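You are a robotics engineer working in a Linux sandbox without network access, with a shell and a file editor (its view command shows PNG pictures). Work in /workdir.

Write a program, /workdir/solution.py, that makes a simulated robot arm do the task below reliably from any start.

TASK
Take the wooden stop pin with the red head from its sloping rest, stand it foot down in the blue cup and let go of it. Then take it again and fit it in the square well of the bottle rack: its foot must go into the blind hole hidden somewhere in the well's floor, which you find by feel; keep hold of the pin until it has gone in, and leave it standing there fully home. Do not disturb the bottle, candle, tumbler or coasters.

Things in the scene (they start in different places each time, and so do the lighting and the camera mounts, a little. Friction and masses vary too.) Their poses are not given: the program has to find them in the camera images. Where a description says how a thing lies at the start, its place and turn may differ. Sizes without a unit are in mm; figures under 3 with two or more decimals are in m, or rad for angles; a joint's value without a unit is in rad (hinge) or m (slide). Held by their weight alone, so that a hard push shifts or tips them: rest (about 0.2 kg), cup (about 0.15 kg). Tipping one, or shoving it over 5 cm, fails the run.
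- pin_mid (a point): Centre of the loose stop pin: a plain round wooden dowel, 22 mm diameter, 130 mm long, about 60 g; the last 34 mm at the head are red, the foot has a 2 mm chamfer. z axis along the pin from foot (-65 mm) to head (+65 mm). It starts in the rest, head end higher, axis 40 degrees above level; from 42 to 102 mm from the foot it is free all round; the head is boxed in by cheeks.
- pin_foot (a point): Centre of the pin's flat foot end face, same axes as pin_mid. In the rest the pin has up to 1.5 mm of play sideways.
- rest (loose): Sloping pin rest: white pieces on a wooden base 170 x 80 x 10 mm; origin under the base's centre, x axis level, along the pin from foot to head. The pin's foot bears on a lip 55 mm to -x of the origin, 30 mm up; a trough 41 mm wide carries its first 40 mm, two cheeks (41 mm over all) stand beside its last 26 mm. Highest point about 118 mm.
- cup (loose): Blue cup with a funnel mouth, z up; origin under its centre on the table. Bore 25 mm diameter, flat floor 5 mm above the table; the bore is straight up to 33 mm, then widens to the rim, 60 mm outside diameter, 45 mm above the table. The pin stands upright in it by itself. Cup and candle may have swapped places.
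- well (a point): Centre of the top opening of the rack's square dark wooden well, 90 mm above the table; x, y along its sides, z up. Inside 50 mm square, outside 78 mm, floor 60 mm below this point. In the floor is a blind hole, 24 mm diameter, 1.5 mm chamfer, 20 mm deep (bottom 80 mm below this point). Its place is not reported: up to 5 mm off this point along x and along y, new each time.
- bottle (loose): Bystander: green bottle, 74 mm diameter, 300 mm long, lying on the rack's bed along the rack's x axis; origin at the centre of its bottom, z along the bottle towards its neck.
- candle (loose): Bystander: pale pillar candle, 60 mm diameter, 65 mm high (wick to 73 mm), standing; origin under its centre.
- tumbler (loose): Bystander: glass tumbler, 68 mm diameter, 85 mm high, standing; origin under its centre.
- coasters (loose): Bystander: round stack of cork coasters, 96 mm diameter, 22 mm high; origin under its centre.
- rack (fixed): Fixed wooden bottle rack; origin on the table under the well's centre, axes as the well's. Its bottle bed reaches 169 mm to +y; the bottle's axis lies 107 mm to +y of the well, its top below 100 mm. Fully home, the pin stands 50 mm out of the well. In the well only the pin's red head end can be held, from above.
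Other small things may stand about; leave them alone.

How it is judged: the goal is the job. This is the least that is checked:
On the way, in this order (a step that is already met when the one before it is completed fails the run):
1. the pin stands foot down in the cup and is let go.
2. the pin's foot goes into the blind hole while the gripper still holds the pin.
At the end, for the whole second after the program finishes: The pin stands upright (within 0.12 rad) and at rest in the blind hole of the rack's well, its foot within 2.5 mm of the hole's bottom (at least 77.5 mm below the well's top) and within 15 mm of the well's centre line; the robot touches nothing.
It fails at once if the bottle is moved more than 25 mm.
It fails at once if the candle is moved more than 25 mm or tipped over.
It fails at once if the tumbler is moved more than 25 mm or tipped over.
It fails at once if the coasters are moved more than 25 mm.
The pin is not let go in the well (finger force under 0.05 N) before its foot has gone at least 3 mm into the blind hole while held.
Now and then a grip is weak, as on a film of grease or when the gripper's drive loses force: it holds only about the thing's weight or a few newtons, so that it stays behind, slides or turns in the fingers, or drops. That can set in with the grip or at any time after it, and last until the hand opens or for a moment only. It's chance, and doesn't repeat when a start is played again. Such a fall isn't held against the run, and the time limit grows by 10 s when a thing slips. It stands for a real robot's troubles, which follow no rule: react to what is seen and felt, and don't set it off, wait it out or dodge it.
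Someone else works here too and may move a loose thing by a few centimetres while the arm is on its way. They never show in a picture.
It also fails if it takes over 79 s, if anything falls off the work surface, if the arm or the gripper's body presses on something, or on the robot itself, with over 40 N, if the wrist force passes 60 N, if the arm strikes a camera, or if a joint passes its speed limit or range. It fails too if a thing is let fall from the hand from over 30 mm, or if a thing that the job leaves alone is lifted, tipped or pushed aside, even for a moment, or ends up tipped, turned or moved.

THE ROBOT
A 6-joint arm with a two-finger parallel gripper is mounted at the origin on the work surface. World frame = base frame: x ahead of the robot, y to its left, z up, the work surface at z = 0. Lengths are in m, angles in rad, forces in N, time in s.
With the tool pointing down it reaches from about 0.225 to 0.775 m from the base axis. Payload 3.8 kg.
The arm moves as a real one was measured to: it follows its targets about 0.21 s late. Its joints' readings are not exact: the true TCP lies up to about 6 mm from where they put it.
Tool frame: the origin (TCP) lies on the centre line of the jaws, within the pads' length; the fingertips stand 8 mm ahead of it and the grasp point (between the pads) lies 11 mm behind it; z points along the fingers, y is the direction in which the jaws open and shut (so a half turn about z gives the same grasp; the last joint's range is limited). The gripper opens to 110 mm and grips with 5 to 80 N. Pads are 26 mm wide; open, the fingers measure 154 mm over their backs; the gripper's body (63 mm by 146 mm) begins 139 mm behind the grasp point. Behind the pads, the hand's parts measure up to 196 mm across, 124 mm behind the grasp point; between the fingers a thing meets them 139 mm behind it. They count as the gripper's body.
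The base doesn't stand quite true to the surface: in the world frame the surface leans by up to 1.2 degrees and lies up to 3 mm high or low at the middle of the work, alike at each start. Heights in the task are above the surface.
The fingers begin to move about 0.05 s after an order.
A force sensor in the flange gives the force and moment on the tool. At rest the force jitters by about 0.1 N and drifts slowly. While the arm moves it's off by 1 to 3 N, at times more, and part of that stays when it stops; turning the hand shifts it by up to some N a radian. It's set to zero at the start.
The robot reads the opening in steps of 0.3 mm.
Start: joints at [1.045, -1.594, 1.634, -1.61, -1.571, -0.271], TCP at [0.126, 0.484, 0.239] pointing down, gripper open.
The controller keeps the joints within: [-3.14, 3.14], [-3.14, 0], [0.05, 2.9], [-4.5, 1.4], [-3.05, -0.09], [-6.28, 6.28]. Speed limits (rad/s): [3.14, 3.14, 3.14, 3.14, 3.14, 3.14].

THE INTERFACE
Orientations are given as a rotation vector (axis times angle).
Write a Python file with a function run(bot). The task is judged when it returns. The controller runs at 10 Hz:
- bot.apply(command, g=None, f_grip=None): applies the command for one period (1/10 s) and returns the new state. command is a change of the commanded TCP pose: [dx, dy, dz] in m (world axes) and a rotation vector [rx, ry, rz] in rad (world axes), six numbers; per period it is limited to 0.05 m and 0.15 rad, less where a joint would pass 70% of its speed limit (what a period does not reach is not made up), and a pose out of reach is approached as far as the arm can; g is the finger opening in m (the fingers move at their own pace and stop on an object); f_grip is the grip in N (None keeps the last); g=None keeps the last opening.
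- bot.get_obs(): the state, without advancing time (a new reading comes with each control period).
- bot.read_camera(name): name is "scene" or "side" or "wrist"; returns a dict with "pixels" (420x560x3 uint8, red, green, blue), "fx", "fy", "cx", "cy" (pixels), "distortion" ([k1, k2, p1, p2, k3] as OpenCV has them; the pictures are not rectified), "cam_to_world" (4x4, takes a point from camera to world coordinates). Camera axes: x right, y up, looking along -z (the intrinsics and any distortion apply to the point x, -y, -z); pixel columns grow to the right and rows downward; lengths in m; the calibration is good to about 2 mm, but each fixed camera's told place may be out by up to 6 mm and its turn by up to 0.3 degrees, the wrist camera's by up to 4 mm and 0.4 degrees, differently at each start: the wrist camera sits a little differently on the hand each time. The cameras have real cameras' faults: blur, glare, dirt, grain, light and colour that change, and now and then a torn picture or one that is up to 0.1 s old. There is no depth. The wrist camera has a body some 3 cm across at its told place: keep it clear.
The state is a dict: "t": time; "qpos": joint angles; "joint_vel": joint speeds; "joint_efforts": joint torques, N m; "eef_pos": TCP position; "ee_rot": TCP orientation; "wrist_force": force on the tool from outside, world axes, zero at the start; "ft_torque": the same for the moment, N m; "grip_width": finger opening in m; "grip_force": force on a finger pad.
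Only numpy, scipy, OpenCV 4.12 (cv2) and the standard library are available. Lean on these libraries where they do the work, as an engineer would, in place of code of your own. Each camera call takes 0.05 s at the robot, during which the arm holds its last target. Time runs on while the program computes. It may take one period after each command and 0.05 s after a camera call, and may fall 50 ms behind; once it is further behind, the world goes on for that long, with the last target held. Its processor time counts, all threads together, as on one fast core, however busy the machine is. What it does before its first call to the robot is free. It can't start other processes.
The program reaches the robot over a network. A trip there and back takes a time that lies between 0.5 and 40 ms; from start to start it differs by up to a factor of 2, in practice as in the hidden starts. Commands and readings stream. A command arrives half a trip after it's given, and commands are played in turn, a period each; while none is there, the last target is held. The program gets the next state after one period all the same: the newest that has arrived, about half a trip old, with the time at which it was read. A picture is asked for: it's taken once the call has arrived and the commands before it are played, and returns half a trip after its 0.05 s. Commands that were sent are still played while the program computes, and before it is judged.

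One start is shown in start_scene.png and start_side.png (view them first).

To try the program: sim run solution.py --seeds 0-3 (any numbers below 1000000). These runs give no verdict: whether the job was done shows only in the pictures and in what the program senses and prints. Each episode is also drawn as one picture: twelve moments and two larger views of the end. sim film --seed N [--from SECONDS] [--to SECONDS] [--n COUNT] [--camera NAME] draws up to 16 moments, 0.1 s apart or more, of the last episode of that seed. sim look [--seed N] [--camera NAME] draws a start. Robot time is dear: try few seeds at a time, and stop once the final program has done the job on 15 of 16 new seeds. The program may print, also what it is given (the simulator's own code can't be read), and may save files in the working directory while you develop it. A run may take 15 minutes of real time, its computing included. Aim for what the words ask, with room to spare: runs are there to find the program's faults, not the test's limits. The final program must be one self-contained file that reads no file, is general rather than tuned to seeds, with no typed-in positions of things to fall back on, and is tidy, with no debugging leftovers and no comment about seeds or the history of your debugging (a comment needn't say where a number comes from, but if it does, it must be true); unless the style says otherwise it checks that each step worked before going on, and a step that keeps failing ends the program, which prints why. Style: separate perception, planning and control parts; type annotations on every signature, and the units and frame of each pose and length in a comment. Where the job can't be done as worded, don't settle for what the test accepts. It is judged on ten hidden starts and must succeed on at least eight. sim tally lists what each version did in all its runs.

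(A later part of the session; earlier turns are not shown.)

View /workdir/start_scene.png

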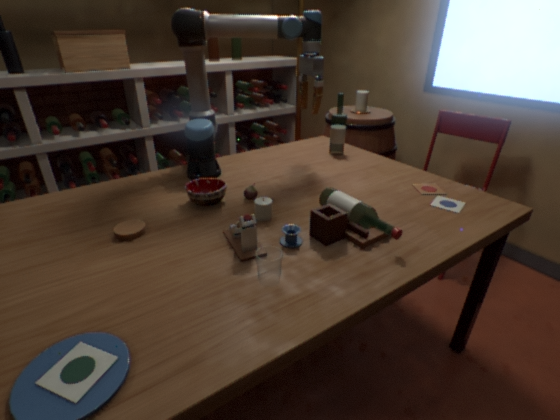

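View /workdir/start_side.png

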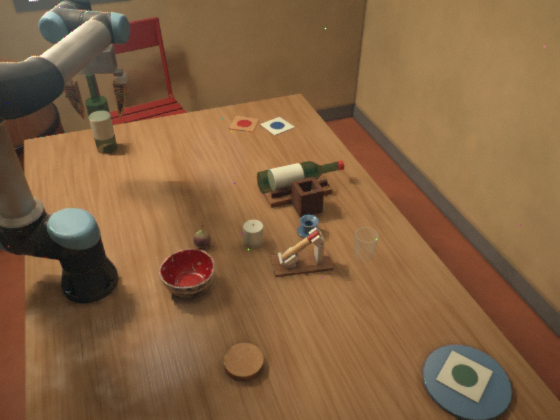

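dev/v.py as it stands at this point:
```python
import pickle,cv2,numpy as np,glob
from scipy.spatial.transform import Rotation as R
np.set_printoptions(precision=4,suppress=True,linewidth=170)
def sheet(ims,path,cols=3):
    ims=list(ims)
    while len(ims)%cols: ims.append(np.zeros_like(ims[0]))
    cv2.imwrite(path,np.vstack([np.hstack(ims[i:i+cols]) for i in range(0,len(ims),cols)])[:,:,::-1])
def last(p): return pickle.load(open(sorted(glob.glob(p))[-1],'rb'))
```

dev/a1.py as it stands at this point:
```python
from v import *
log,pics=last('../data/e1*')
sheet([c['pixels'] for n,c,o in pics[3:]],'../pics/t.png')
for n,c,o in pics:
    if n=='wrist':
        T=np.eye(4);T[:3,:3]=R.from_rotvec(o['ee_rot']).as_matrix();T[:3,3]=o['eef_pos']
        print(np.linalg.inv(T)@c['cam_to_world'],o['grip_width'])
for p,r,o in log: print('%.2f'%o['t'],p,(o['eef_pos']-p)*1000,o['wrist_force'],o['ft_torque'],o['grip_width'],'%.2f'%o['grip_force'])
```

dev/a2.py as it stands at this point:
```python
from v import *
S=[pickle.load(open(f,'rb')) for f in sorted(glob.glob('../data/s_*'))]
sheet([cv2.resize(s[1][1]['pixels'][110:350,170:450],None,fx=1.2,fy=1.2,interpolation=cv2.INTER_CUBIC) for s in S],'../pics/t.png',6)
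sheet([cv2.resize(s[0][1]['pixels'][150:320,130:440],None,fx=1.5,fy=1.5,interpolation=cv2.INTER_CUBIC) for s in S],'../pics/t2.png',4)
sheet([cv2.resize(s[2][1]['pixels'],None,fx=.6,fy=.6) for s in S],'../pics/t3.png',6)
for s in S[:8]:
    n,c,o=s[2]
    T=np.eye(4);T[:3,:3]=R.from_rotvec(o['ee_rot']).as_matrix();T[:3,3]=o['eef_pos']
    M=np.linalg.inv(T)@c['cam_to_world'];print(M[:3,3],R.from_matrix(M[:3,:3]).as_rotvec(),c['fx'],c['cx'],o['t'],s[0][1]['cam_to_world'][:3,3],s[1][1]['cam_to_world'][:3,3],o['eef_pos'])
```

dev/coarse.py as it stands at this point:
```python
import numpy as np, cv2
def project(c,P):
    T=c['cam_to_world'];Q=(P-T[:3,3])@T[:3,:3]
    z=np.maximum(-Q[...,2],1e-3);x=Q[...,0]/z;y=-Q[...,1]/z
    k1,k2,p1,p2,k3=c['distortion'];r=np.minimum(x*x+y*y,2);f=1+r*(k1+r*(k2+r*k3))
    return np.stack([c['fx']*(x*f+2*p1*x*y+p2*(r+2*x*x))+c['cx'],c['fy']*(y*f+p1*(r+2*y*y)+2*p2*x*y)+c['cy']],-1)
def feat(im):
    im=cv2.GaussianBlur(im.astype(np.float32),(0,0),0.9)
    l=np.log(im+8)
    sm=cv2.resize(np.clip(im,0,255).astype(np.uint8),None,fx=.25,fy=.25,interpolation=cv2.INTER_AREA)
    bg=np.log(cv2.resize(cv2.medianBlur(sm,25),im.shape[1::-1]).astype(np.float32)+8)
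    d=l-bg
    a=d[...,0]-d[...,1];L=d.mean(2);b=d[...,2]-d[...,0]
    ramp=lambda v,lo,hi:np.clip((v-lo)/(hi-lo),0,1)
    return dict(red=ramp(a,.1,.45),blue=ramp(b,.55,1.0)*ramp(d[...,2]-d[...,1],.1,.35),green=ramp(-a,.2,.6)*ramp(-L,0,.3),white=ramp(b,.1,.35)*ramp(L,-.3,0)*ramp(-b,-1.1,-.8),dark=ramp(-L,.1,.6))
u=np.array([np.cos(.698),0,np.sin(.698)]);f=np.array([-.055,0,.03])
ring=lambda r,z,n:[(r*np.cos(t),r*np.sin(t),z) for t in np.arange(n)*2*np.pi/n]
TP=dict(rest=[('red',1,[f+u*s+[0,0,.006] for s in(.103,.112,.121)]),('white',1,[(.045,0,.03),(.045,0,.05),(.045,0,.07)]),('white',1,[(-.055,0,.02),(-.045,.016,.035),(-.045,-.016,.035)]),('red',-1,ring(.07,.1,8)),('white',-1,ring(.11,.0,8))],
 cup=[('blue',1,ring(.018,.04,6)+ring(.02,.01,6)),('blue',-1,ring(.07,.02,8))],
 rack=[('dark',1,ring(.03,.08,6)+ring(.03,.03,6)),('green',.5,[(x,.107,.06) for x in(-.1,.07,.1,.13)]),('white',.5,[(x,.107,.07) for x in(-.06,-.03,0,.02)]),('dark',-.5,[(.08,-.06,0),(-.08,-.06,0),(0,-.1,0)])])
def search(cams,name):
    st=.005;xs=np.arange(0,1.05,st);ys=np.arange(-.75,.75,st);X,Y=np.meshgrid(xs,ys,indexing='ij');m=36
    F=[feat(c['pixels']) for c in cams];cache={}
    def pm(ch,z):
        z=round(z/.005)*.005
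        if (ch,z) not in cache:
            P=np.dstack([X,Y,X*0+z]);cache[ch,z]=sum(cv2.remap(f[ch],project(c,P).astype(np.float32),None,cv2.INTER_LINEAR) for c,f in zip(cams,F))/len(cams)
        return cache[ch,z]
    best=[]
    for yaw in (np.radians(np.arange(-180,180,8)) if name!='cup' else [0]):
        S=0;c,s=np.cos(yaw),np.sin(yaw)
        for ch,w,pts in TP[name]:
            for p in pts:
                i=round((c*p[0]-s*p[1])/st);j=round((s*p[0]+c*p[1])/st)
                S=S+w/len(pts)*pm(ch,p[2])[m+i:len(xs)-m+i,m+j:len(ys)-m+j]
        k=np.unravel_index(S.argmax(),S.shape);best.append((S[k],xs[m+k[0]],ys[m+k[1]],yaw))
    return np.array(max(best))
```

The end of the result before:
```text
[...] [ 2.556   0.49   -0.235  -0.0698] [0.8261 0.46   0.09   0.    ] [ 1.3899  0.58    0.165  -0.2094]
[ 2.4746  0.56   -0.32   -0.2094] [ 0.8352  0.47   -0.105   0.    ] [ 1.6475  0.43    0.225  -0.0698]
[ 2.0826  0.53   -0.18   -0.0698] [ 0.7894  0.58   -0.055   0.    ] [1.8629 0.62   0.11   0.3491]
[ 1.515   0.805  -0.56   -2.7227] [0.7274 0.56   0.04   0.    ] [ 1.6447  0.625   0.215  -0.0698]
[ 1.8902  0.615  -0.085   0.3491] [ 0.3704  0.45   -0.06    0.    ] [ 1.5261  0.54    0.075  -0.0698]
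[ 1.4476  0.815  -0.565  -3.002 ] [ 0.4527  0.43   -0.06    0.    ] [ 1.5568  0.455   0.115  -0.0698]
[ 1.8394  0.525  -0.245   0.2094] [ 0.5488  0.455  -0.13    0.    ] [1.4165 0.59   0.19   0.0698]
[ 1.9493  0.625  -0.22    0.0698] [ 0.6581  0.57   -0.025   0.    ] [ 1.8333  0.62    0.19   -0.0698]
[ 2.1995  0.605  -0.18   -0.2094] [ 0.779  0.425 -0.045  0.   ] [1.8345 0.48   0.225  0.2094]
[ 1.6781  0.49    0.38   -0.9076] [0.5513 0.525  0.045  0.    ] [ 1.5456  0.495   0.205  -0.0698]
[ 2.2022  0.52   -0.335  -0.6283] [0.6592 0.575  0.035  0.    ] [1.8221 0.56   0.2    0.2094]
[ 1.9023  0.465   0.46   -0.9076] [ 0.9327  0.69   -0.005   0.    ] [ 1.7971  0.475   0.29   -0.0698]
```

```bash
cd /workdir; sed -e 's/np.arange(0,1.05,st);ys=np.arange(-.75,.75,st)/np.arange(0.15,0.95,st);ys=np.arange(-.6,.5,st)/' dev/coarse.py > dev/explore3.py; cat >> dev/explore3.py <<'EOF'
import pickle, time
from scipy.spatial.transform import Rotation as R
def down(yaw,tilt=0):
    return R.from_euler('z',yaw)*R.from_euler('y',-tilt)*R.from_matrix(np.diag([-1.,1,-1]))
def run(bot):
    pics=[]
    o=bot.get_obs()
    p=np.array(o['eef_pos']); r=R.from_rotvec(o['ee_rot'])
    def snap(n='wrist'):
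        c=bot.read_camera(n); pics.append((n,c,bot.get_obs())); return c
    cams=[snap('scene'),snap('side')]; snap()
    E={n:search(cams,n) for n in TP}; print(E)
    def move(p1,r1,g=None):
        nonlocal p,r
        p0,r0=p.copy(),r; dv=(r1*r0.inv()).as_rotvec()
        n=int(10*max(np.linalg.norm(p1-p0)/.25,np.linalg.norm(dv)/.8,.6))
        for i in range(1,n+1):
            s=i/n; s=s*s*(3-2*s)
            pn=p0+(np.array(p1)-p0)*s; rn=R.from_rotvec(dv*s)*r0
            o=bot.apply(np.r_[pn-p,(rn*r.inv()).as_rotvec()],g); p,r=pn,rn
        for i in range(6): o=bot.apply(np.zeros(6))
        print(o['qpos'].round(2),(o['eef_pos']-p).round(4)); snap()
    w=np.r_[E['rack'][1:3],0]; c=np.r_[E['cup'][1:3],0]; s=np.r_[E['rest'][1:3],0]; y=E['rest'][3]
    Z=np.array([0,0,1.])
    move(w+Z*.2,down(1.3))
    move(w+Z*.13,down(1.3))
    move(w+Z*.13,down(0))
    move(w+Z*.13,down(-1.3))
    move(w+Z*.15-[.06,0,0],down(0))
    move(c+Z*.15,down(0))
    move(c+Z*.08,down(0),.07)
    move(c+Z*.17,down(0,.9),.07)
    move(c+Z*.17,down(0),.11)
    move(s+Z*.16,down(y))
    move(s+Z*.16,down(y,.6))
    move(s+Z*.16,down(y+1.57,0))
    move(s+Z*.15,down(y+1.57,-.6))
    move(s+Z*.15,down(y+1.57,.9))
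    move(s+Z*.16,down(y,0),.07)
    pickle.dump((E,pics),open('data/e3_%d.pkl'%int(time.time()*1000),'wb'))
EOF
sim run dev/explore3.py --seeds 3; cd dev; python3 -c "
from v import *
E,pics=last('../data/e3*')
sheet([c['pixels'] for n,c,o in pics[2:]],'../pics/t.png',4)
def crop(c): return cv2.resize(c['pixels'][90:330,140:440],None,fx=3,fy=3,interpolation=cv2.INTER_CUBIC)
sheet([crop(pics[i][1]) for i in (12,13,15,16)],'../pics/t2.png',2)
"
```

View /workdir/pics/t.png

View /workdir/pics/t2.png

```text
seed 3: ran (31.25 s, 0.1 s of it while the program computed)
  peaks (forces smoothed over 0.04 s; joint_speed as a share of its limit): {'wrist_N': 1.61, 'joint_speed': 0.64}; upsets: ['cup was moved 25 mm at 2.1 s']
  printed:
    {'rest': array([ 1.99303436,  0.57      , -0.245     , -0.34906585]), 'cup': array([0.40957808, 0.68      , 0.065     , 0.        ]), 'rack': array([1.55991387, 0.54      , 0.09      , 0.06981317])}
    [-0.08 -1.47  1.61 -1.71 -1.57 -1.38] [-0.      0.0001  0.    ]
    [-0.08 -1.43  1.75 -1.88 -1.57 -1.38] [0.     0.     0.0001]
    [-0.08 -1.43  1.75 -1.88 -1.57 -0.08] [ 0.  0. -0.]
    [-0.08 -1.43  1.75 -1.88 -1.57  1.22] [ 0. -0. -0.]
    [-0.09 -1.59  1.86 -1.84 -1.57 -0.09] [ 0.0001 -0.      0.    ]
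    [-0.1  -1.13  1.29 -1.73 -1.57 -0.1 ] [-0.0001  0.     -0.    ]
    [-0.1  -1.08  1.41 -1.9  -1.57 -0.1 ] [0.     0.     0.0001]
    [-0.17 -1.41  2.22 -3.27 -1.44 -0.1 ] [ 0.      0.     -0.0001]
    [-0.1  -1.13  1.25 -1.69 -1.57 -0.1 ] [ 0.  0. -0.]
    [-0.62 -1.28  1.48 -1.77 -1.57 -0.27] [ 0.0001  0.0001 -0.    ]
    [-0.75 -1.59  2.14 -2.69 -1.35 -0.33] [ 0. -0. -0.]
    [-0.62 -1.28  1.48 -1.77 -1.57 -1.84] [ 0. -0.  0.]
    [-0.32 -1.2   1.54 -1.89 -2.17 -1.53] [ 0.  0. -0.]
    [-0.99 -1.03  1.32 -1.21 -0.89 -2.45] [0. 0. 0.]
    [-0.62 -1.28  1.48 -1.77 -1.57 -0.27] [ 0. -0. -0.]
seed 3 drawn, picture: /workdir/pics/film_26_3.png
1 run
```

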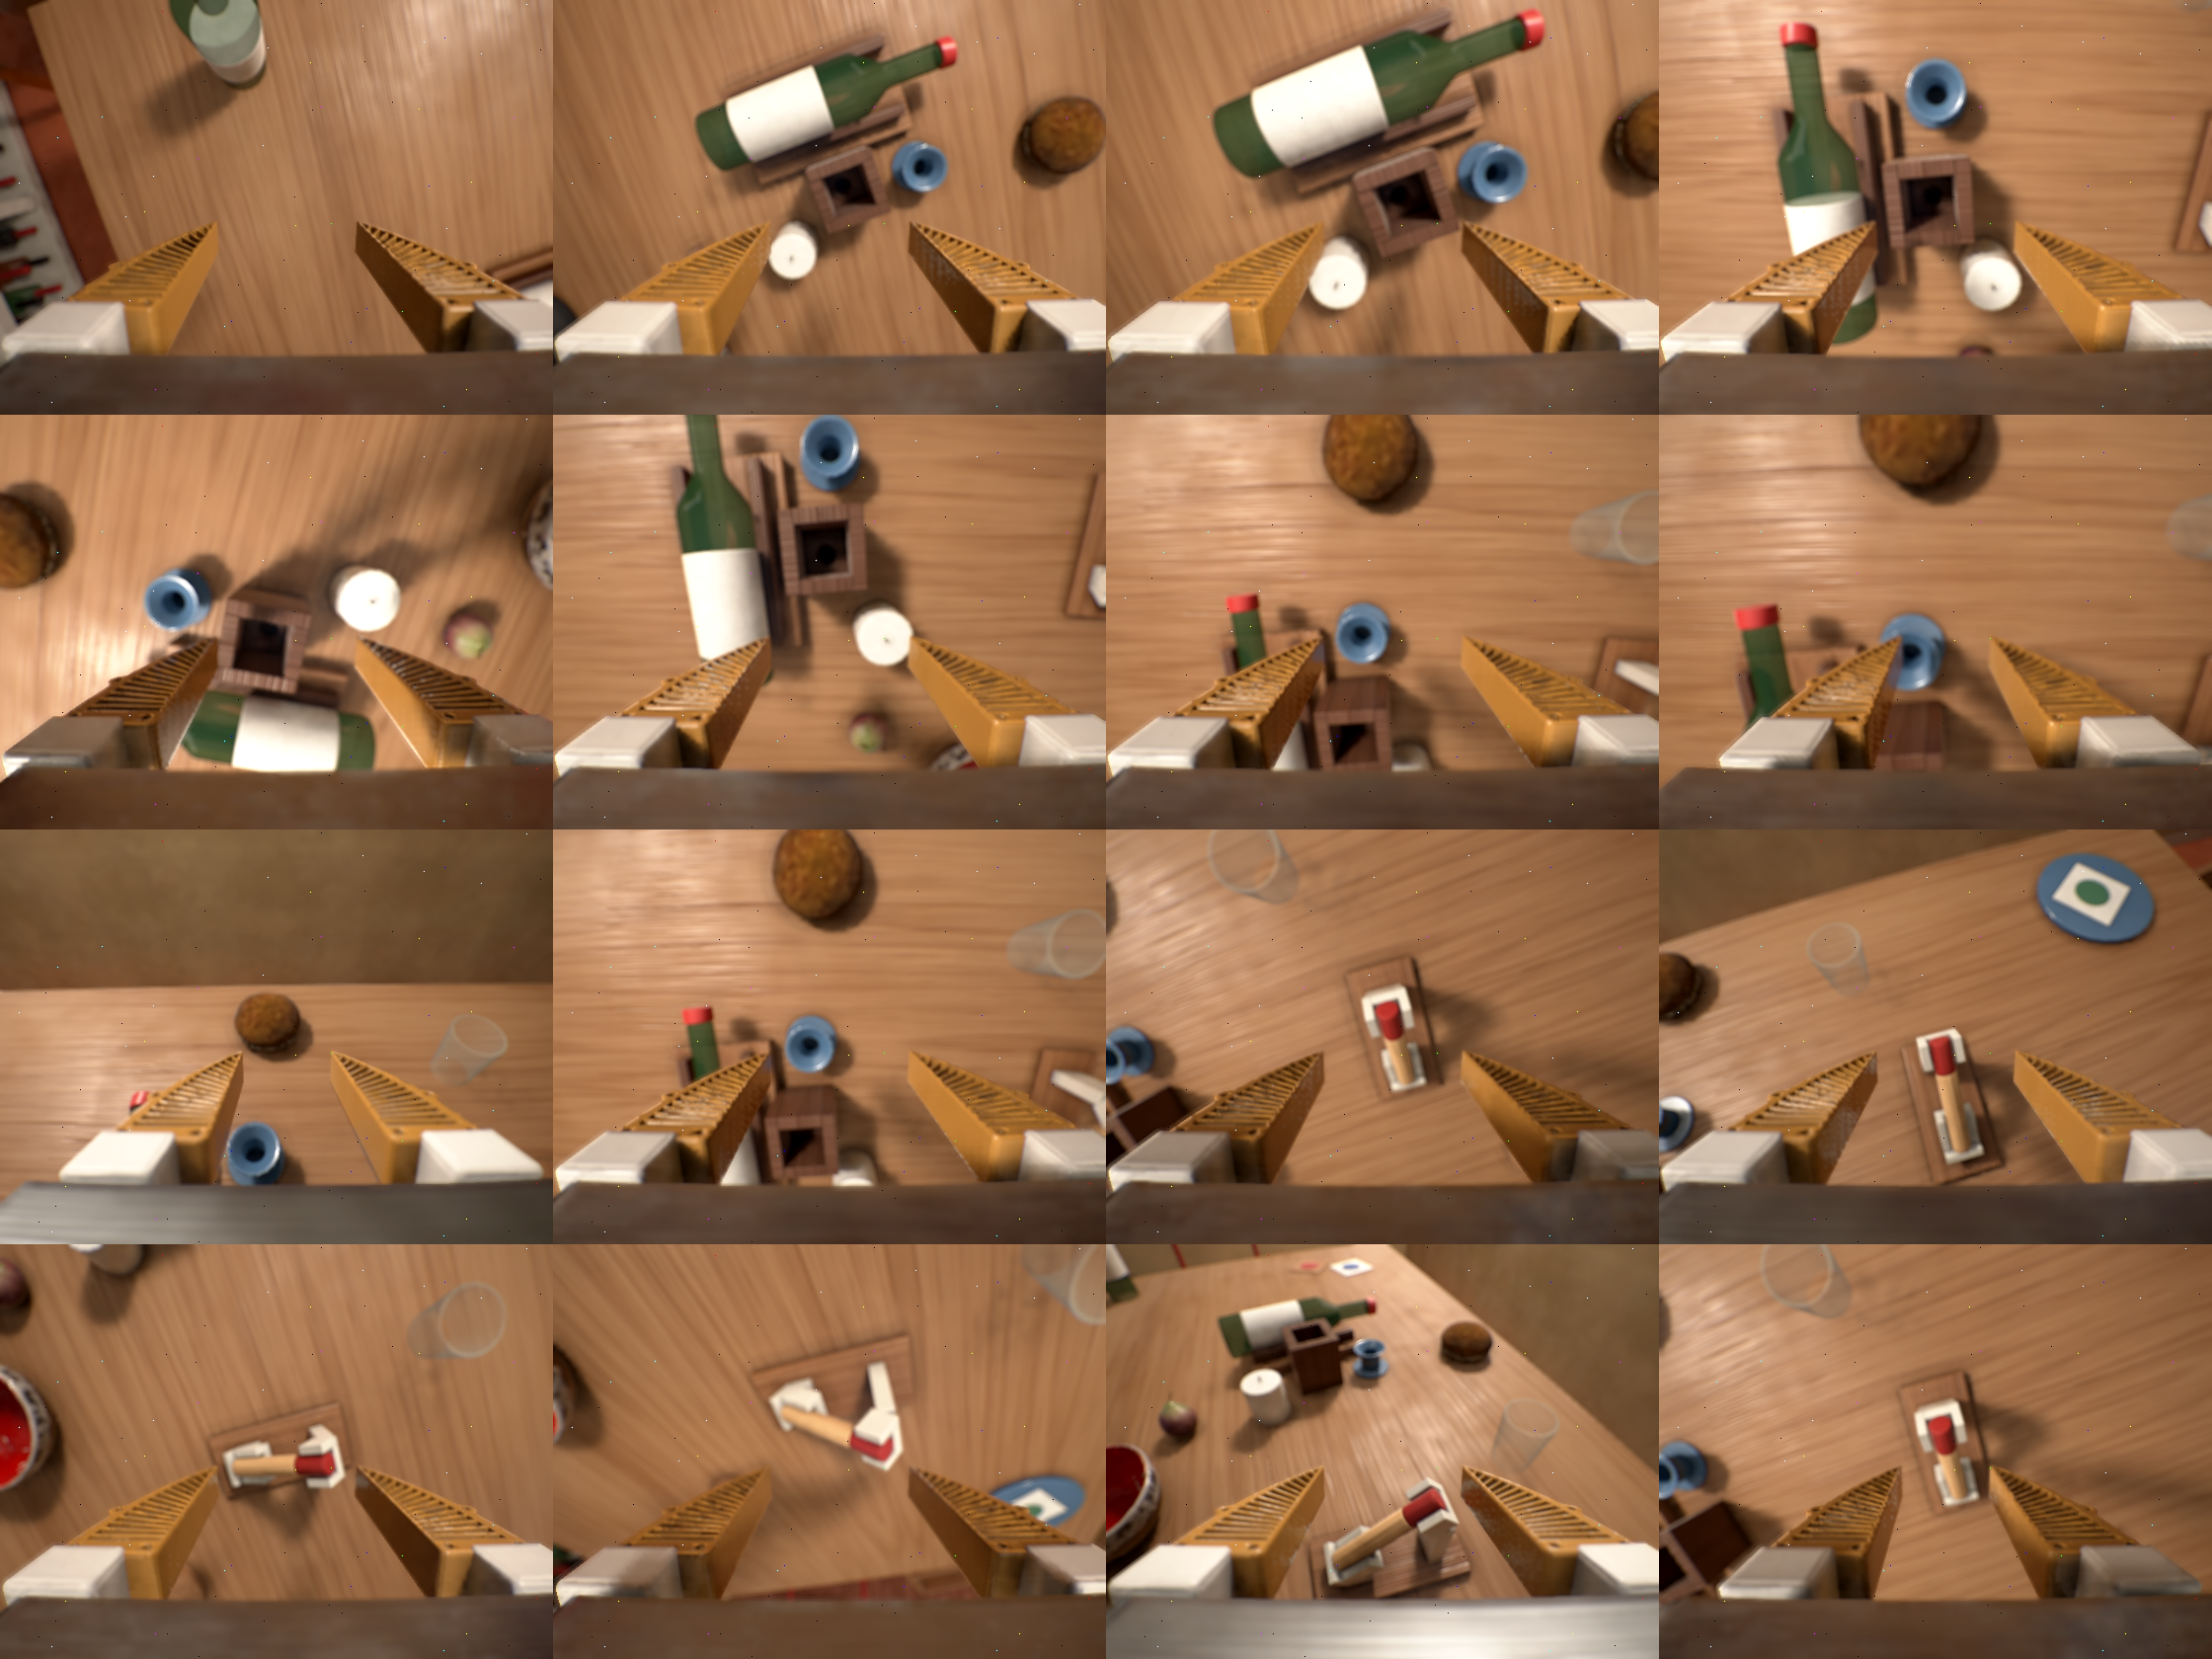

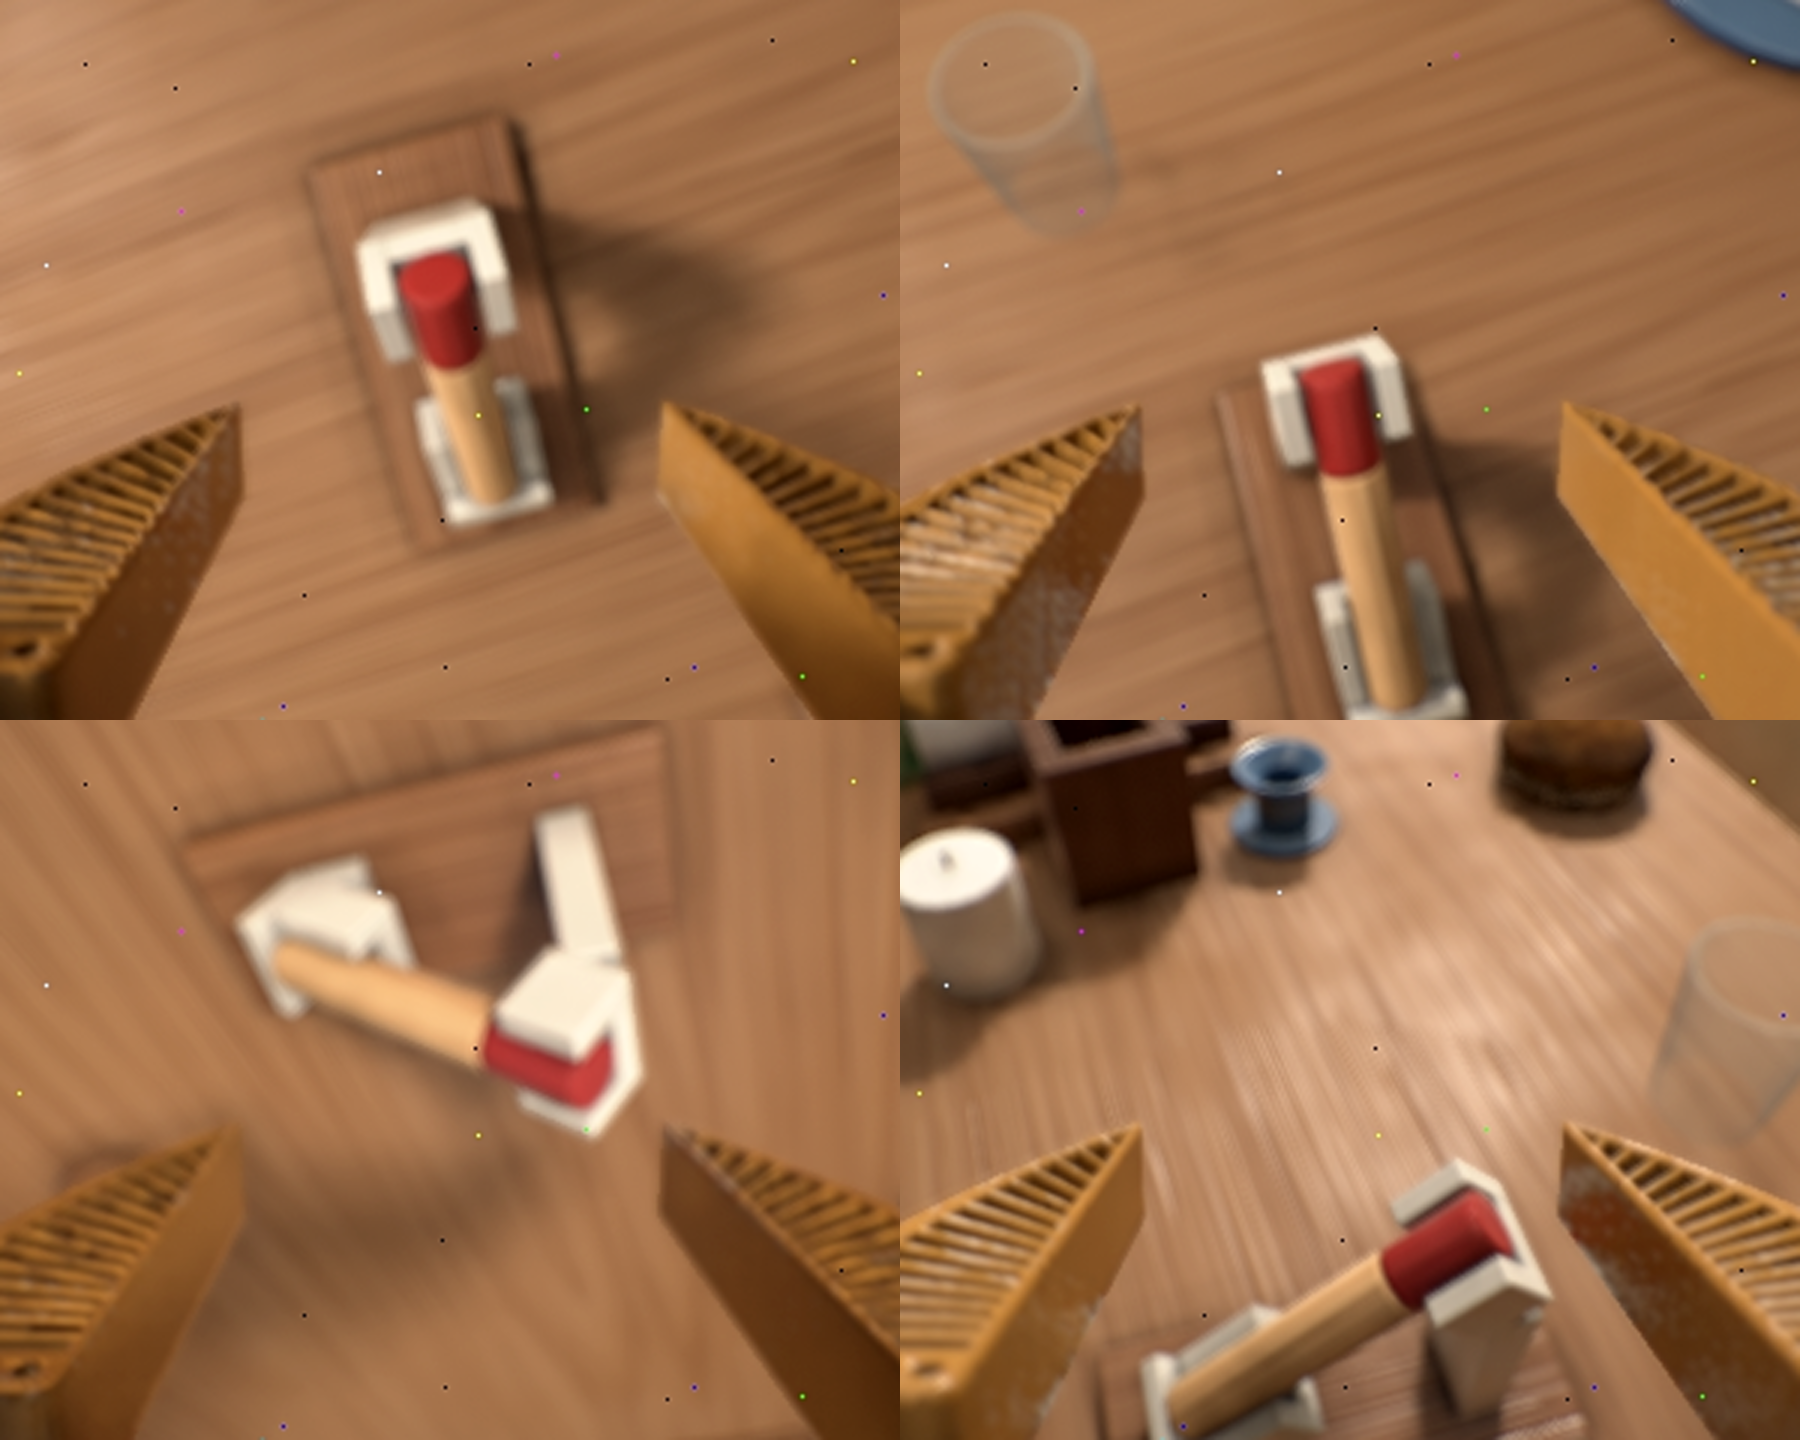

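```bash
cd /workdir/dev; cat > p_geom.py <<'EOF'
"""Stand the stop pin in the cup, take it again and fit it in the rack's blind hole.

Conventions: lengths in m, angles in rad, forces in N, times in s.  A pose is a 4x4 matrix
that takes points from a thing's own frame to the world (= robot base) frame, unless its
comment names another frame.  The pin's frame has its origin in the foot face, z to the head.

Parts: 1 geometry, 2 perception, 3 planning, 4 control, 5 the job.
"""
from __future__ import annotations

from dataclasses import dataclass, field
from functools import cached_property
from typing import Any, Callable, Iterable, Sequence

import cv2
import numpy as np
from scipy.spatial.transform import Rotation

Array = np.ndarray
cv2.setNumThreads(1)

# ======================================================================================
# 1. GEOMETRY
# ======================================================================================

MM = 1e-3                       # m
UP = np.array([0.0, 0.0, 1.0])  # world frame

PIN_LENGTH = 0.130              # m
PIN_RADIUS = 0.011              # m
PIN_RED = 0.034                 # m, length of the red head
REST_SLOPE = np.radians(40.0)   # rad, the pin's axis above level
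CUP_FLOOR = 0.005               # m above the cup's origin
CUP_BORE_TOP = 0.033            # m above the cup's origin
CUP_RIM = 0.045                 # m above the cup's origin
WELL_TOP = 0.090                # m above the rack's origin
WELL_FLOOR = 0.030              # m above the rack's origin
HOLE_DEPTH = 0.020              # m below the well's floor
PAD_BACK = 0.011                # m, grasp point behind the TCP along tool z
TIP_AHEAD = 0.008               # m, fingertips ahead of the TCP along tool z


class Failure(Exception):
    """A step could not be done; the message says why."""


def pose_of(position: Sequence[float] = (0, 0, 0), rotvec: Sequence[float] = (0, 0, 0)) -> Array:
    """Pose from a position (m) and a rotation vector (rad), in the frame they are given in."""
    pose = np.eye(4)
    pose[:3, :3] = cv2.Rodrigues(np.array(rotvec, float))[0]
    pose[:3, 3] = position
    return pose


def carry(pose: Array, points: Array | Sequence[float]) -> Array:
    """Points (m) in the pose's own frame, expressed in its parent frame."""
    return np.asarray(points) @ pose[:3, :3].T + pose[:3, 3]


def shifted(pose: Array, offset: Array | Sequence[float]) -> Array:
    """The pose moved by an offset (m, parent frame)."""
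    return pose_of(offset) @ pose


def yaw_of(pose: Array) -> float:
    """Heading (rad) of the pose's x axis about its parent's z axis."""
    return float(np.arctan2(pose[1, 0], pose[0, 0]))


def turn_between(start: Array, end: Array) -> Array:
    """Rotation vector (rad, parent frame) that turns one pose's axes into another's."""
    return Rotation.from_matrix(end[:3, :3] @ start[:3, :3].T).as_rotvec()


def angle_between(a: Array, b: Array) -> float:
    """Angle (rad) between two unit vectors."""
    return float(np.arccos(np.clip(a @ b, -1.0, 1.0)))


def norm(vector: Array) -> float:
    """Length of a vector, in the vector's unit."""
    return float(np.linalg.norm(vector))


def circle(radius: float, height: float, count: int = 24) -> Array:
    """Points on a level circle about the z axis, in the unit of the arguments."""
    angle = np.arange(count) * 2 * np.pi / count
    return np.column_stack([radius * np.cos(angle), radius * np.sin(angle), np.full(count, height)])


def rectangle(x: Sequence[float], y: Sequence[float], height: float) -> Array:
    """Corners of a level rectangle with the given x and y ranges, in the arguments' unit."""
    return np.array([(x[0], y[0], height), (x[1], y[0], height),
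                     (x[1], y[1], height), (x[0], y[1], height)], float)


# The pin as it lies in the rest (rest frame).
PIN_IN_REST = pose_of((-0.055, 0, 0.030), (0, np.pi / 2 - REST_SLOPE, 0))


@dataclass
class Solid:
    """A convex solid spanned between two polygons (m, frame of the shape it belongs to)."""
    bottom: Array
    top: Array
    drawn: bool = True          # False: it hides what is behind it, but shows no edges

    def planes(self) -> Array:
        """Rows (outward normal, offset in m): the side faces, then bottom and top."""
        low, high = self.bottom, self.top
        normals = np.vstack([np.cross(np.roll(low, -1, 0) - low, high - low),
                             np.cross(low[1] - low[0], low[2] - low[0]),
                             np.cross(high[1] - high[0], high[2] - high[0])])
        anchors = np.vstack([low, low[0], high[0]])
        outward = np.sign(((anchors - np.vstack([low, high]).mean(0)) * normals).sum(1))
        normals *= (outward / np.linalg.norm(normals, axis=1))[:, None]
        return np.column_stack([normals, (normals * anchors).sum(1)])

    def edges(self) -> list[tuple[Array, Array, Array, Array, bool]]:
        """(start, end, normal of one face, normal of the other, is a crease) of each edge."""
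        normals, count = self.planes()[:, :3], len(self.bottom)
        edges = []
        for i in range(count):
            edges.append((self.bottom[i - 1], self.bottom[i], normals[(i - 1) % count], normals[-2], True))
            edges.append((self.top[i - 1], self.top[i], normals[(i - 1) % count], normals[-1], True))
            edges.append((self.bottom[i], self.top[i], normals[(i - 1) % count], normals[i], count <= 4))
        return edges if self.drawn else []


def box(x: Sequence[float], y: Sequence[float], z: Sequence[float], pose: Array = np.eye(4)) -> Solid:
    """A box with the given ranges (mm) in the frame of `pose`."""
    return Solid(*(carry(pose, rectangle(x, y, height) * MM) for height in z))


def cone(radii: Sequence[float], z: Sequence[float], pose: Array = np.eye(4)) -> Solid:
    """A cylinder or cut cone with the given end radii and heights (mm) in the frame of `pose`."""
    return Solid(*(carry(pose, circle(radius, height) * MM) for radius, height in zip(radii, z)))


class Shape:
    """Edge model of a thing (m, its own frame): convex solids, and loops seen from above."""

    SPACING = 3 * MM            # m between edge samples
    SKIN = 0.4 * MM             # m; solids shrink by this so as not to hide their own edges

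    def __init__(self, solids: Sequence[Solid], loops: Sequence[Array] = ()) -> None:
        edges = [edge for solid in solids for edge in solid.edges()]
        edges += [(loop[i - 1], loop[i], UP, UP, True) for loop in loops for i in range(len(loop))]
        rows = []
        for start, end, face_a, face_b, crease in edges:
            length = norm(end - start)
            count = max(1, round(length / self.SPACING))
            for share in (np.arange(count) + 0.5) / count:
                rows.append(np.r_[start + share * (end - start), (end - start) / length, face_a, face_b, crease])
        self.samples = np.array(rows)
        planes = [solid.planes() for solid in solids]
        self.planes = np.vstack(planes).astype(np.float32)
        self.first_plane = np.cumsum([0] + [len(p) for p in planes[:-1]])

    def visible_edges(self, eye: Array) -> tuple[Array, Array]:
        """Edge points (m) and their directions that can be seen from `eye` (m, own frame)."""
        rays = eye - self.samples[:, :3]
        front_a = (rays * self.samples[:, 6:9]).sum(1) > 0
        front_b = (rays * self.samples[:, 9:12]).sum(1) > 0
        samples = self.samples[(front_a != front_b) | (front_a & (self.samples[:, 12] > 0))]
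        points = samples[:, :3].astype(np.float32)
        gap = self.planes[:, 3] - self.SKIN - points @ self.planes[:, :3].T
        rate = (eye.astype(np.float32) - points) @ self.planes[:, :3].T
        rate[np.abs(rate) < 1e-9] = 1e-9
        crossing = gap / rate
        enter = np.maximum.reduceat(np.where(rate < 0, crossing, 0), self.first_plane, axis=1)
        leave = np.minimum.reduceat(np.where(rate > 0, crossing, 1), self.first_plane, axis=1)
        seen = ~(np.maximum(enter, 0) < leave).any(1)
        return samples[seen, :3], samples[seen, 3:6]

EOF
cat > p_view.py <<'EOF'

# ======================================================================================
# 2. PERCEPTION
# ======================================================================================

LOG_LEVEL = np.log(np.arange(256, dtype=np.float32) + 12)
# Log red, green, blue -> redness, brightness, blueness.
OPPONENT = np.array([[1, -1, 0], [1 / 3, 1 / 3, 1 / 3], [-1, 0, 1]], np.float32)


def ramp(value: Array, low: float, high: float) -> Array:
    """0 below `low`, 1 above `high`, linear between."""
    return np.clip((value - low) / (high - low), 0, 1)


def sample(image: Array, pixels: Array) -> Array:
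    """Bilinear samples of an image at a 2-D array of (column, row) places; 0 outside."""
    return cv2.remap(image, pixels.astype(np.float32), None, cv2.INTER_LINEAR)


@dataclass
class View:
    """One picture with its camera model."""
    name: str
    rgb: Array
    focal: Array                # px
    centre: Array               # px
    distortion: Array
    pose: Array                 # camera to world; the camera looks along its -z
    doubt: float = 0.0          # px, how far the whole picture may be out of place
    clear: Array = field(default_factory=lambda: np.ones((420, 560), np.float32))  # 0: hidden by the hand

    def project(self, points: Array) -> Array:
        """Pixels (column, row) of points (m, world frame), for arrays of any shape."""
        local = (points - self.pose[:3, 3]) @ self.pose[:3, :3]
        depth = np.maximum(-local[..., 2], MM)
        x, y = local[..., 0] / depth, -local[..., 1] / depth
        k1, k2, p1, p2, k3 = self.distortion
        r2 = np.minimum(x * x + y * y, 2.0)
        gain = 1 + r2 * (k1 + r2 * (k2 + r2 * k3))
        bent = np.stack([x * gain + 2 * p1 * x * y + p2 * (r2 + 2 * x * x),
                         y * gain + 2 * p2 * x * y + p1 * (r2 + 2 * y * y)], -1)
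        return bent * self.focal + self.centre

    @cached_property
    def tone(self) -> Array:
        """Redness, brightness and blueness on a log scale, without hot pixels and grain."""
        rgb = cv2.medianBlur(self.rgb, 3) if self.name == "wrist" else self.rgb
        return cv2.GaussianBlur(cv2.transform(cv2.LUT(rgb, LOG_LEVEL), OPPONENT), (0, 0), 0.8)

    @cached_property
    def colours(self) -> dict[str, Array]:
        """How well (0..1) each pixel fits each colour, judged against the table around it."""
        small = cv2.resize(self.rgb, None, fx=0.125, fy=0.125, interpolation=cv2.INTER_AREA)
        table = cv2.medianBlur(small, 31 if self.name == "wrist" else 13)
        table = cv2.resize(cv2.transform(cv2.LUT(table, LOG_LEVEL), OPPONENT), self.rgb.shape[1::-1])
        red, light, blue = cv2.split(self.tone - table)
        return {"red": ramp(red, 0.08, 0.4),
                "blue": ramp(blue, 0.4, 0.9) * ramp(blue + red, 0.1, 0.35),
                "green": ramp(-red, 0.2, 0.55) * ramp(-light, 0.0, 0.3),
                "white": ramp(blue, 0.1, 0.33) * ramp(light, -0.35, -0.05) * ramp(-blue, -1.1, -0.8),
                "dark": ramp(-light, 0.1, 0.6)}


@dataclass
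class Fit:
    """Result of fitting a shape's edges to pictures."""
    pose: Array                     # the shape's frame to world
    support: dict[str, float]       # per camera: share (0..1) of the seen model edges that were found
    count: dict[str, int]           # per camera: number of edge samples in view
    shift: dict[str, Array]         # per camera: px by which the picture was out of place


class EdgeFitter:
    """Fits a shape's pose to the edges in several views.

    The pose is searched about a guess along given motions, each a twist (m, rad) in the
    shape's frame about a pivot, scaled to one standard deviation of the guess.
    """

    STEP = 0.5                  # px between samples across an edge
    CONTRAST = 0.035            # log tone per px at which an edge counts half
    TONE_WEIGHT = np.array([1.0, 0.5, 0.6], np.float32)
    TRIALS = 500

    def __init__(self, shape: Shape, guess: Array, motions: Array, views: Sequence[View],
                 pivot: Sequence[float] = (0, 0, 0)) -> None:
        self.shape, self.guess, self.motions, self.views = shape, guess, motions, views
        self.pivot = np.array(pivot, float)      # m, shape frame
        self.random = np.random.default_rng(0)

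    def pose(self, state: Array) -> Array:
        """The shape's pose for a state (motions, then two picture shifts per view; all in sigmas)."""
        twist = state[:len(self.motions)] @ self.motions
        return self.guess @ pose_of(self.pivot + twist[:3], twist[3:]) @ pose_of(-self.pivot)

    def picture_shift(self, state: Array, index: int) -> Array:
        """Shift (px) of one view's picture."""
        first = len(self.motions) + 2 * index
        return state[first:first + 2] * self.views[index].doubt

    def scan(self, state: Array, reach: float) -> tuple[Array, Array, Array]:
        """Edge strength up to `reach` (px) across each model edge, the edges' Jacobian and views."""
        across = np.arange(-reach - self.STEP, reach + 1.5 * self.STEP, self.STEP)
        pose = self.pose(state)
        nudged = [self.pose(state + 0.01 * unit) for unit in np.eye(len(state))[:len(self.motions)]]
        strengths, jacobians, owners = [np.zeros((0, len(across) - 2))], [np.zeros((0, len(state)))], []
        for index, view in enumerate(self.views):
            points, directions = self.shape.visible_edges(carry(np.linalg.inv(pose), view.pose[:3, 3]))
            if view.name != "wrist":
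                points, directions = points[::2], directions[::2]
            pixels = view.project(carry(pose, points))
            along = view.project(carry(pose, points + MM * directions)) - pixels
            normals = along[:, ::-1] * (1, -1) / (np.linalg.norm(along, axis=1)[:, None] + 1e-9)
            places = pixels + self.picture_shift(state, index)
            keep = sample(view.clear, places[None])[0] > 0.99
            if not keep.any():
                continue
            points, pixels, normals = points[keep], pixels[keep], normals[keep]
            lines = places[keep, None] + across[:, None] * normals[:, None]
            tone = sample(view.tone, lines)
            slope = np.linalg.norm((tone[:, 2:] - tone[:, :-2]) * self.TONE_WEIGHT, axis=2) / (2 * self.STEP)
            strengths.append(slope * (sample(view.clear, lines[:, 1:-1]) > 0.99))
            jacobian = np.zeros((len(points), len(state)))
            for column, other in enumerate(nudged):
                jacobian[:, column] = ((view.project(carry(other, points)) - pixels) * normals).sum(1) / 0.01
            first = len(self.motions) + 2 * index
            jacobian[:, first:first + 2] = normals * view.doubt
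            jacobians.append(jacobian)
            owners += [index] * len(points)
        return self.ridges(np.vstack(strengths)), np.vstack(jacobians), np.array(owners)

    def ridges(self, slope: Array) -> Array:
        """Keep the peaks of each row of tone slopes, graded from 0 to 1 by their contrast."""
        peak = np.zeros(slope.shape, bool)
        peak[:, 1:-1] = (slope[:, 1:-1] > slope[:, :-2]) & (slope[:, 1:-1] >= slope[:, 2:])
        return (peak * slope ** 2 / (slope ** 2 + self.CONTRAST ** 2)).astype(np.float32)

    def search(self, state: Array, reach: float) -> Array:
        """Cross-entropy search for the state that lays most model edges on picture edges."""
        ridges, jacobian, _ = self.scan(state, reach)
        if not len(ridges):
            return state
        rows, width = np.arange(len(ridges)) * ridges.shape[1], ridges.shape[1]
        mean, spread = np.zeros(len(state)), np.eye(len(state))
        for blur in (2.0, 1.6, 1.2, 1.0):       # px
            hills = cv2.GaussianBlur(cv2.dilate(ridges, np.ones((1, 3))), (0, 1), blur / self.STEP)
            trials = mean + self.random.standard_normal((self.TRIALS, len(state))) @ spread
            columns = np.clip((trials @ jacobian.T / self.STEP + width / 2).astype(int), 0, width - 1)
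            score = hills.ravel()[rows + columns].sum(1) * blur - 0.5 * ((state + trials) ** 2).sum(1)
            best = trials[np.argsort(-score)[:12]]
            mean = best[:3].mean(0)
            spread = np.linalg.cholesky(np.cov(best.T) + 0.1 * spread.T @ spread).T
        return state + mean

    def polish(self, state: Array) -> tuple[Array, Array, Array]:
        """Least squares on softly matched edges; also each sample's support and view."""
        ridges, jacobian, owners = self.scan(state, 6.0)
        across = (np.arange(ridges.shape[1]) - ridges.shape[1] // 2) * self.STEP
        change, found = np.zeros(len(state)), np.zeros(len(ridges))
        for width in (2.0, 1.6, 1.3, 1.1, 1.0, 1.0):        # px
            match = ridges * np.exp(-0.5 * ((across - (jacobian @ change)[:, None]) / width) ** 2)
            found = match.sum(1)
            weighted = jacobian.T * (0.5 * found / (found + 0.3))
            change = np.linalg.solve(weighted @ jacobian + np.eye(len(state)),
                                     weighted @ (match @ across / (found + 1e-9)) - state)
        return state + change, np.minimum(found, 1), owners

    def solve(self, reach: float = 14.0) -> Fit:
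        """Search up to `reach` (px) from the guess, then polish."""
        state = self.search(np.zeros(len(self.motions) + 2 * len(self.views)), reach)
        for _ in range(2):
            state, found, owners = self.polish(state)
        names = list(enumerate(view.name for view in self.views))
        return Fit(self.pose(state),
                   {name: float(found[owners == i].sum() / max(1, (owners == i).sum())) for i, name in names},
                   {name: int((owners == i).sum()) for i, name in names},
                   {name: self.picture_shift(state, i) for i, name in names})


def motions(*sigmas: float) -> Array:
    """Twists for the non-zero standard deviations of x, y, z (m) and turns about them (rad)."""
    return np.diag(sigmas)[np.array(sigmas) > 0]

EOF
cat > lib.py <<'EOF'
exec(open('p_geom.py').read()+open('p_view.py').read())
from v import *
def mk(n,c,doubt=None):
    return View(n,c['pixels'],np.array([c['fx'],c['fy']]),np.array([c['cx'],c['cy']]),c['distortion'],c['cam_to_world'].copy(),(0 if n=='wrist' else 2.) if doubt is None else doubt)
def draw(view,shape,pose,half=70,z=6,shift=0,at=None):
    P,_=shape.visible_edges(carry(np.linalg.inv(pose),view.pose[:3,3]));u=view.project(carry(pose,P))+shift
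    c=np.round((u.min(0)+u.max(0))/2 if at is None else at)
    im=cv2.getRectSubPix(view.rgb,(2*half+1,2*half+1),tuple(map(float,c)));im=cv2.resize(im,None,fx=z,fy=z,interpolation=cv2.INTER_CUBIC)
    for p in (u-c+half+.5)*z-.5: cv2.circle(im,(int(round(p[0])),int(round(p[1]))),1,(0,255,255),-1)
    return im
def tcp(o): return pose_of(o['eef_pos'],o['ee_rot'])
EOF
cat > a5.py <<'EOF'
from lib import *
import time
E,pics=last('../data/e3*')
V=[mk(n,c) for n,c,o in pics]
# pin frame in rest: x = down-normal
def rest(lip=8,lipn=6,wall=0,cheek=6,fl=19,px0=40,px1=54,py=16,sx0=-50,sx1=-15,sy=16,e=130,s0=104):
    T=PIN_IN_REST
    S=[box((-85,85),(-40,40),(0,10)),cone((11,11),(0,96),T),cone((11,11),(96,130),T),
     box((-lipn,fl),(-20.5,20.5),(-lip,0),T),box((11,fl),(-20.5,20.5),(0,40),T),box((11,fl),(-20.5,20.5),(s0,e),T),
     box((px0,px1),(-py,py),(10,85)),box((sx0,sx1),(-sy,sy),(10,25))]
    for y in ((12.5,20.5),(-20.5,-12.5)):
        S+=[box((-wall,11),y,(0,40),T),box((-cheek,11),y,(s0,e),T)]
    return Shape(S)
sh=rest();ims=[]
g=pose_of((.57,-.245,0),(0,0,-.12))
for i in (12,13,14,15,16,17):
    t=time.time()
    f=EdgeFitter(sh,g,motions(.004,.004,.004,0,0,.08),[V[i]]).solve(20)
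    print(f.pose[:3,3],yaw_of(f.pose),f.support,f.count,time.time()-t);ims.append(draw(V[i],sh,f.pose,80,4))
sheet(ims,'../pics/t.png',3)
EOF
python3 a5.py
```

View /workdir/pics/t.png

```text
[ 0.5686 -0.252   0.0083] -0.08669091984096994 {'wrist': 0.37345553059651815} {'wrist': 697} 0.12383246421813965
[ 0.5659 -0.2501  0.0098] -0.08133757243969675 {'wrist': 0.5104944788018859} {'wrist': 686} 0.09779071807861328
[ 0.5637 -0.2498  0.0109] -0.09910022509907943 {'wrist': 0.3071383793280891} {'wrist': 761} 0.11875557899475098
[ 0.565  -0.2514  0.0055] -0.07901565114011633 {'wrist': 0.25407400463887925} {'wrist': 752} 0.12063860893249512
[ 0.5677 -0.2513  0.0031] -0.08593983591666869 {'wrist': 0.3982876341323609} {'wrist': 751} 0.09932613372802734
[ 0.5686 -0.2519  0.0085] -0.08754378036163057 {'wrist': 0.38124250276079025} {'wrist': 697} 0.09785962104797363
```

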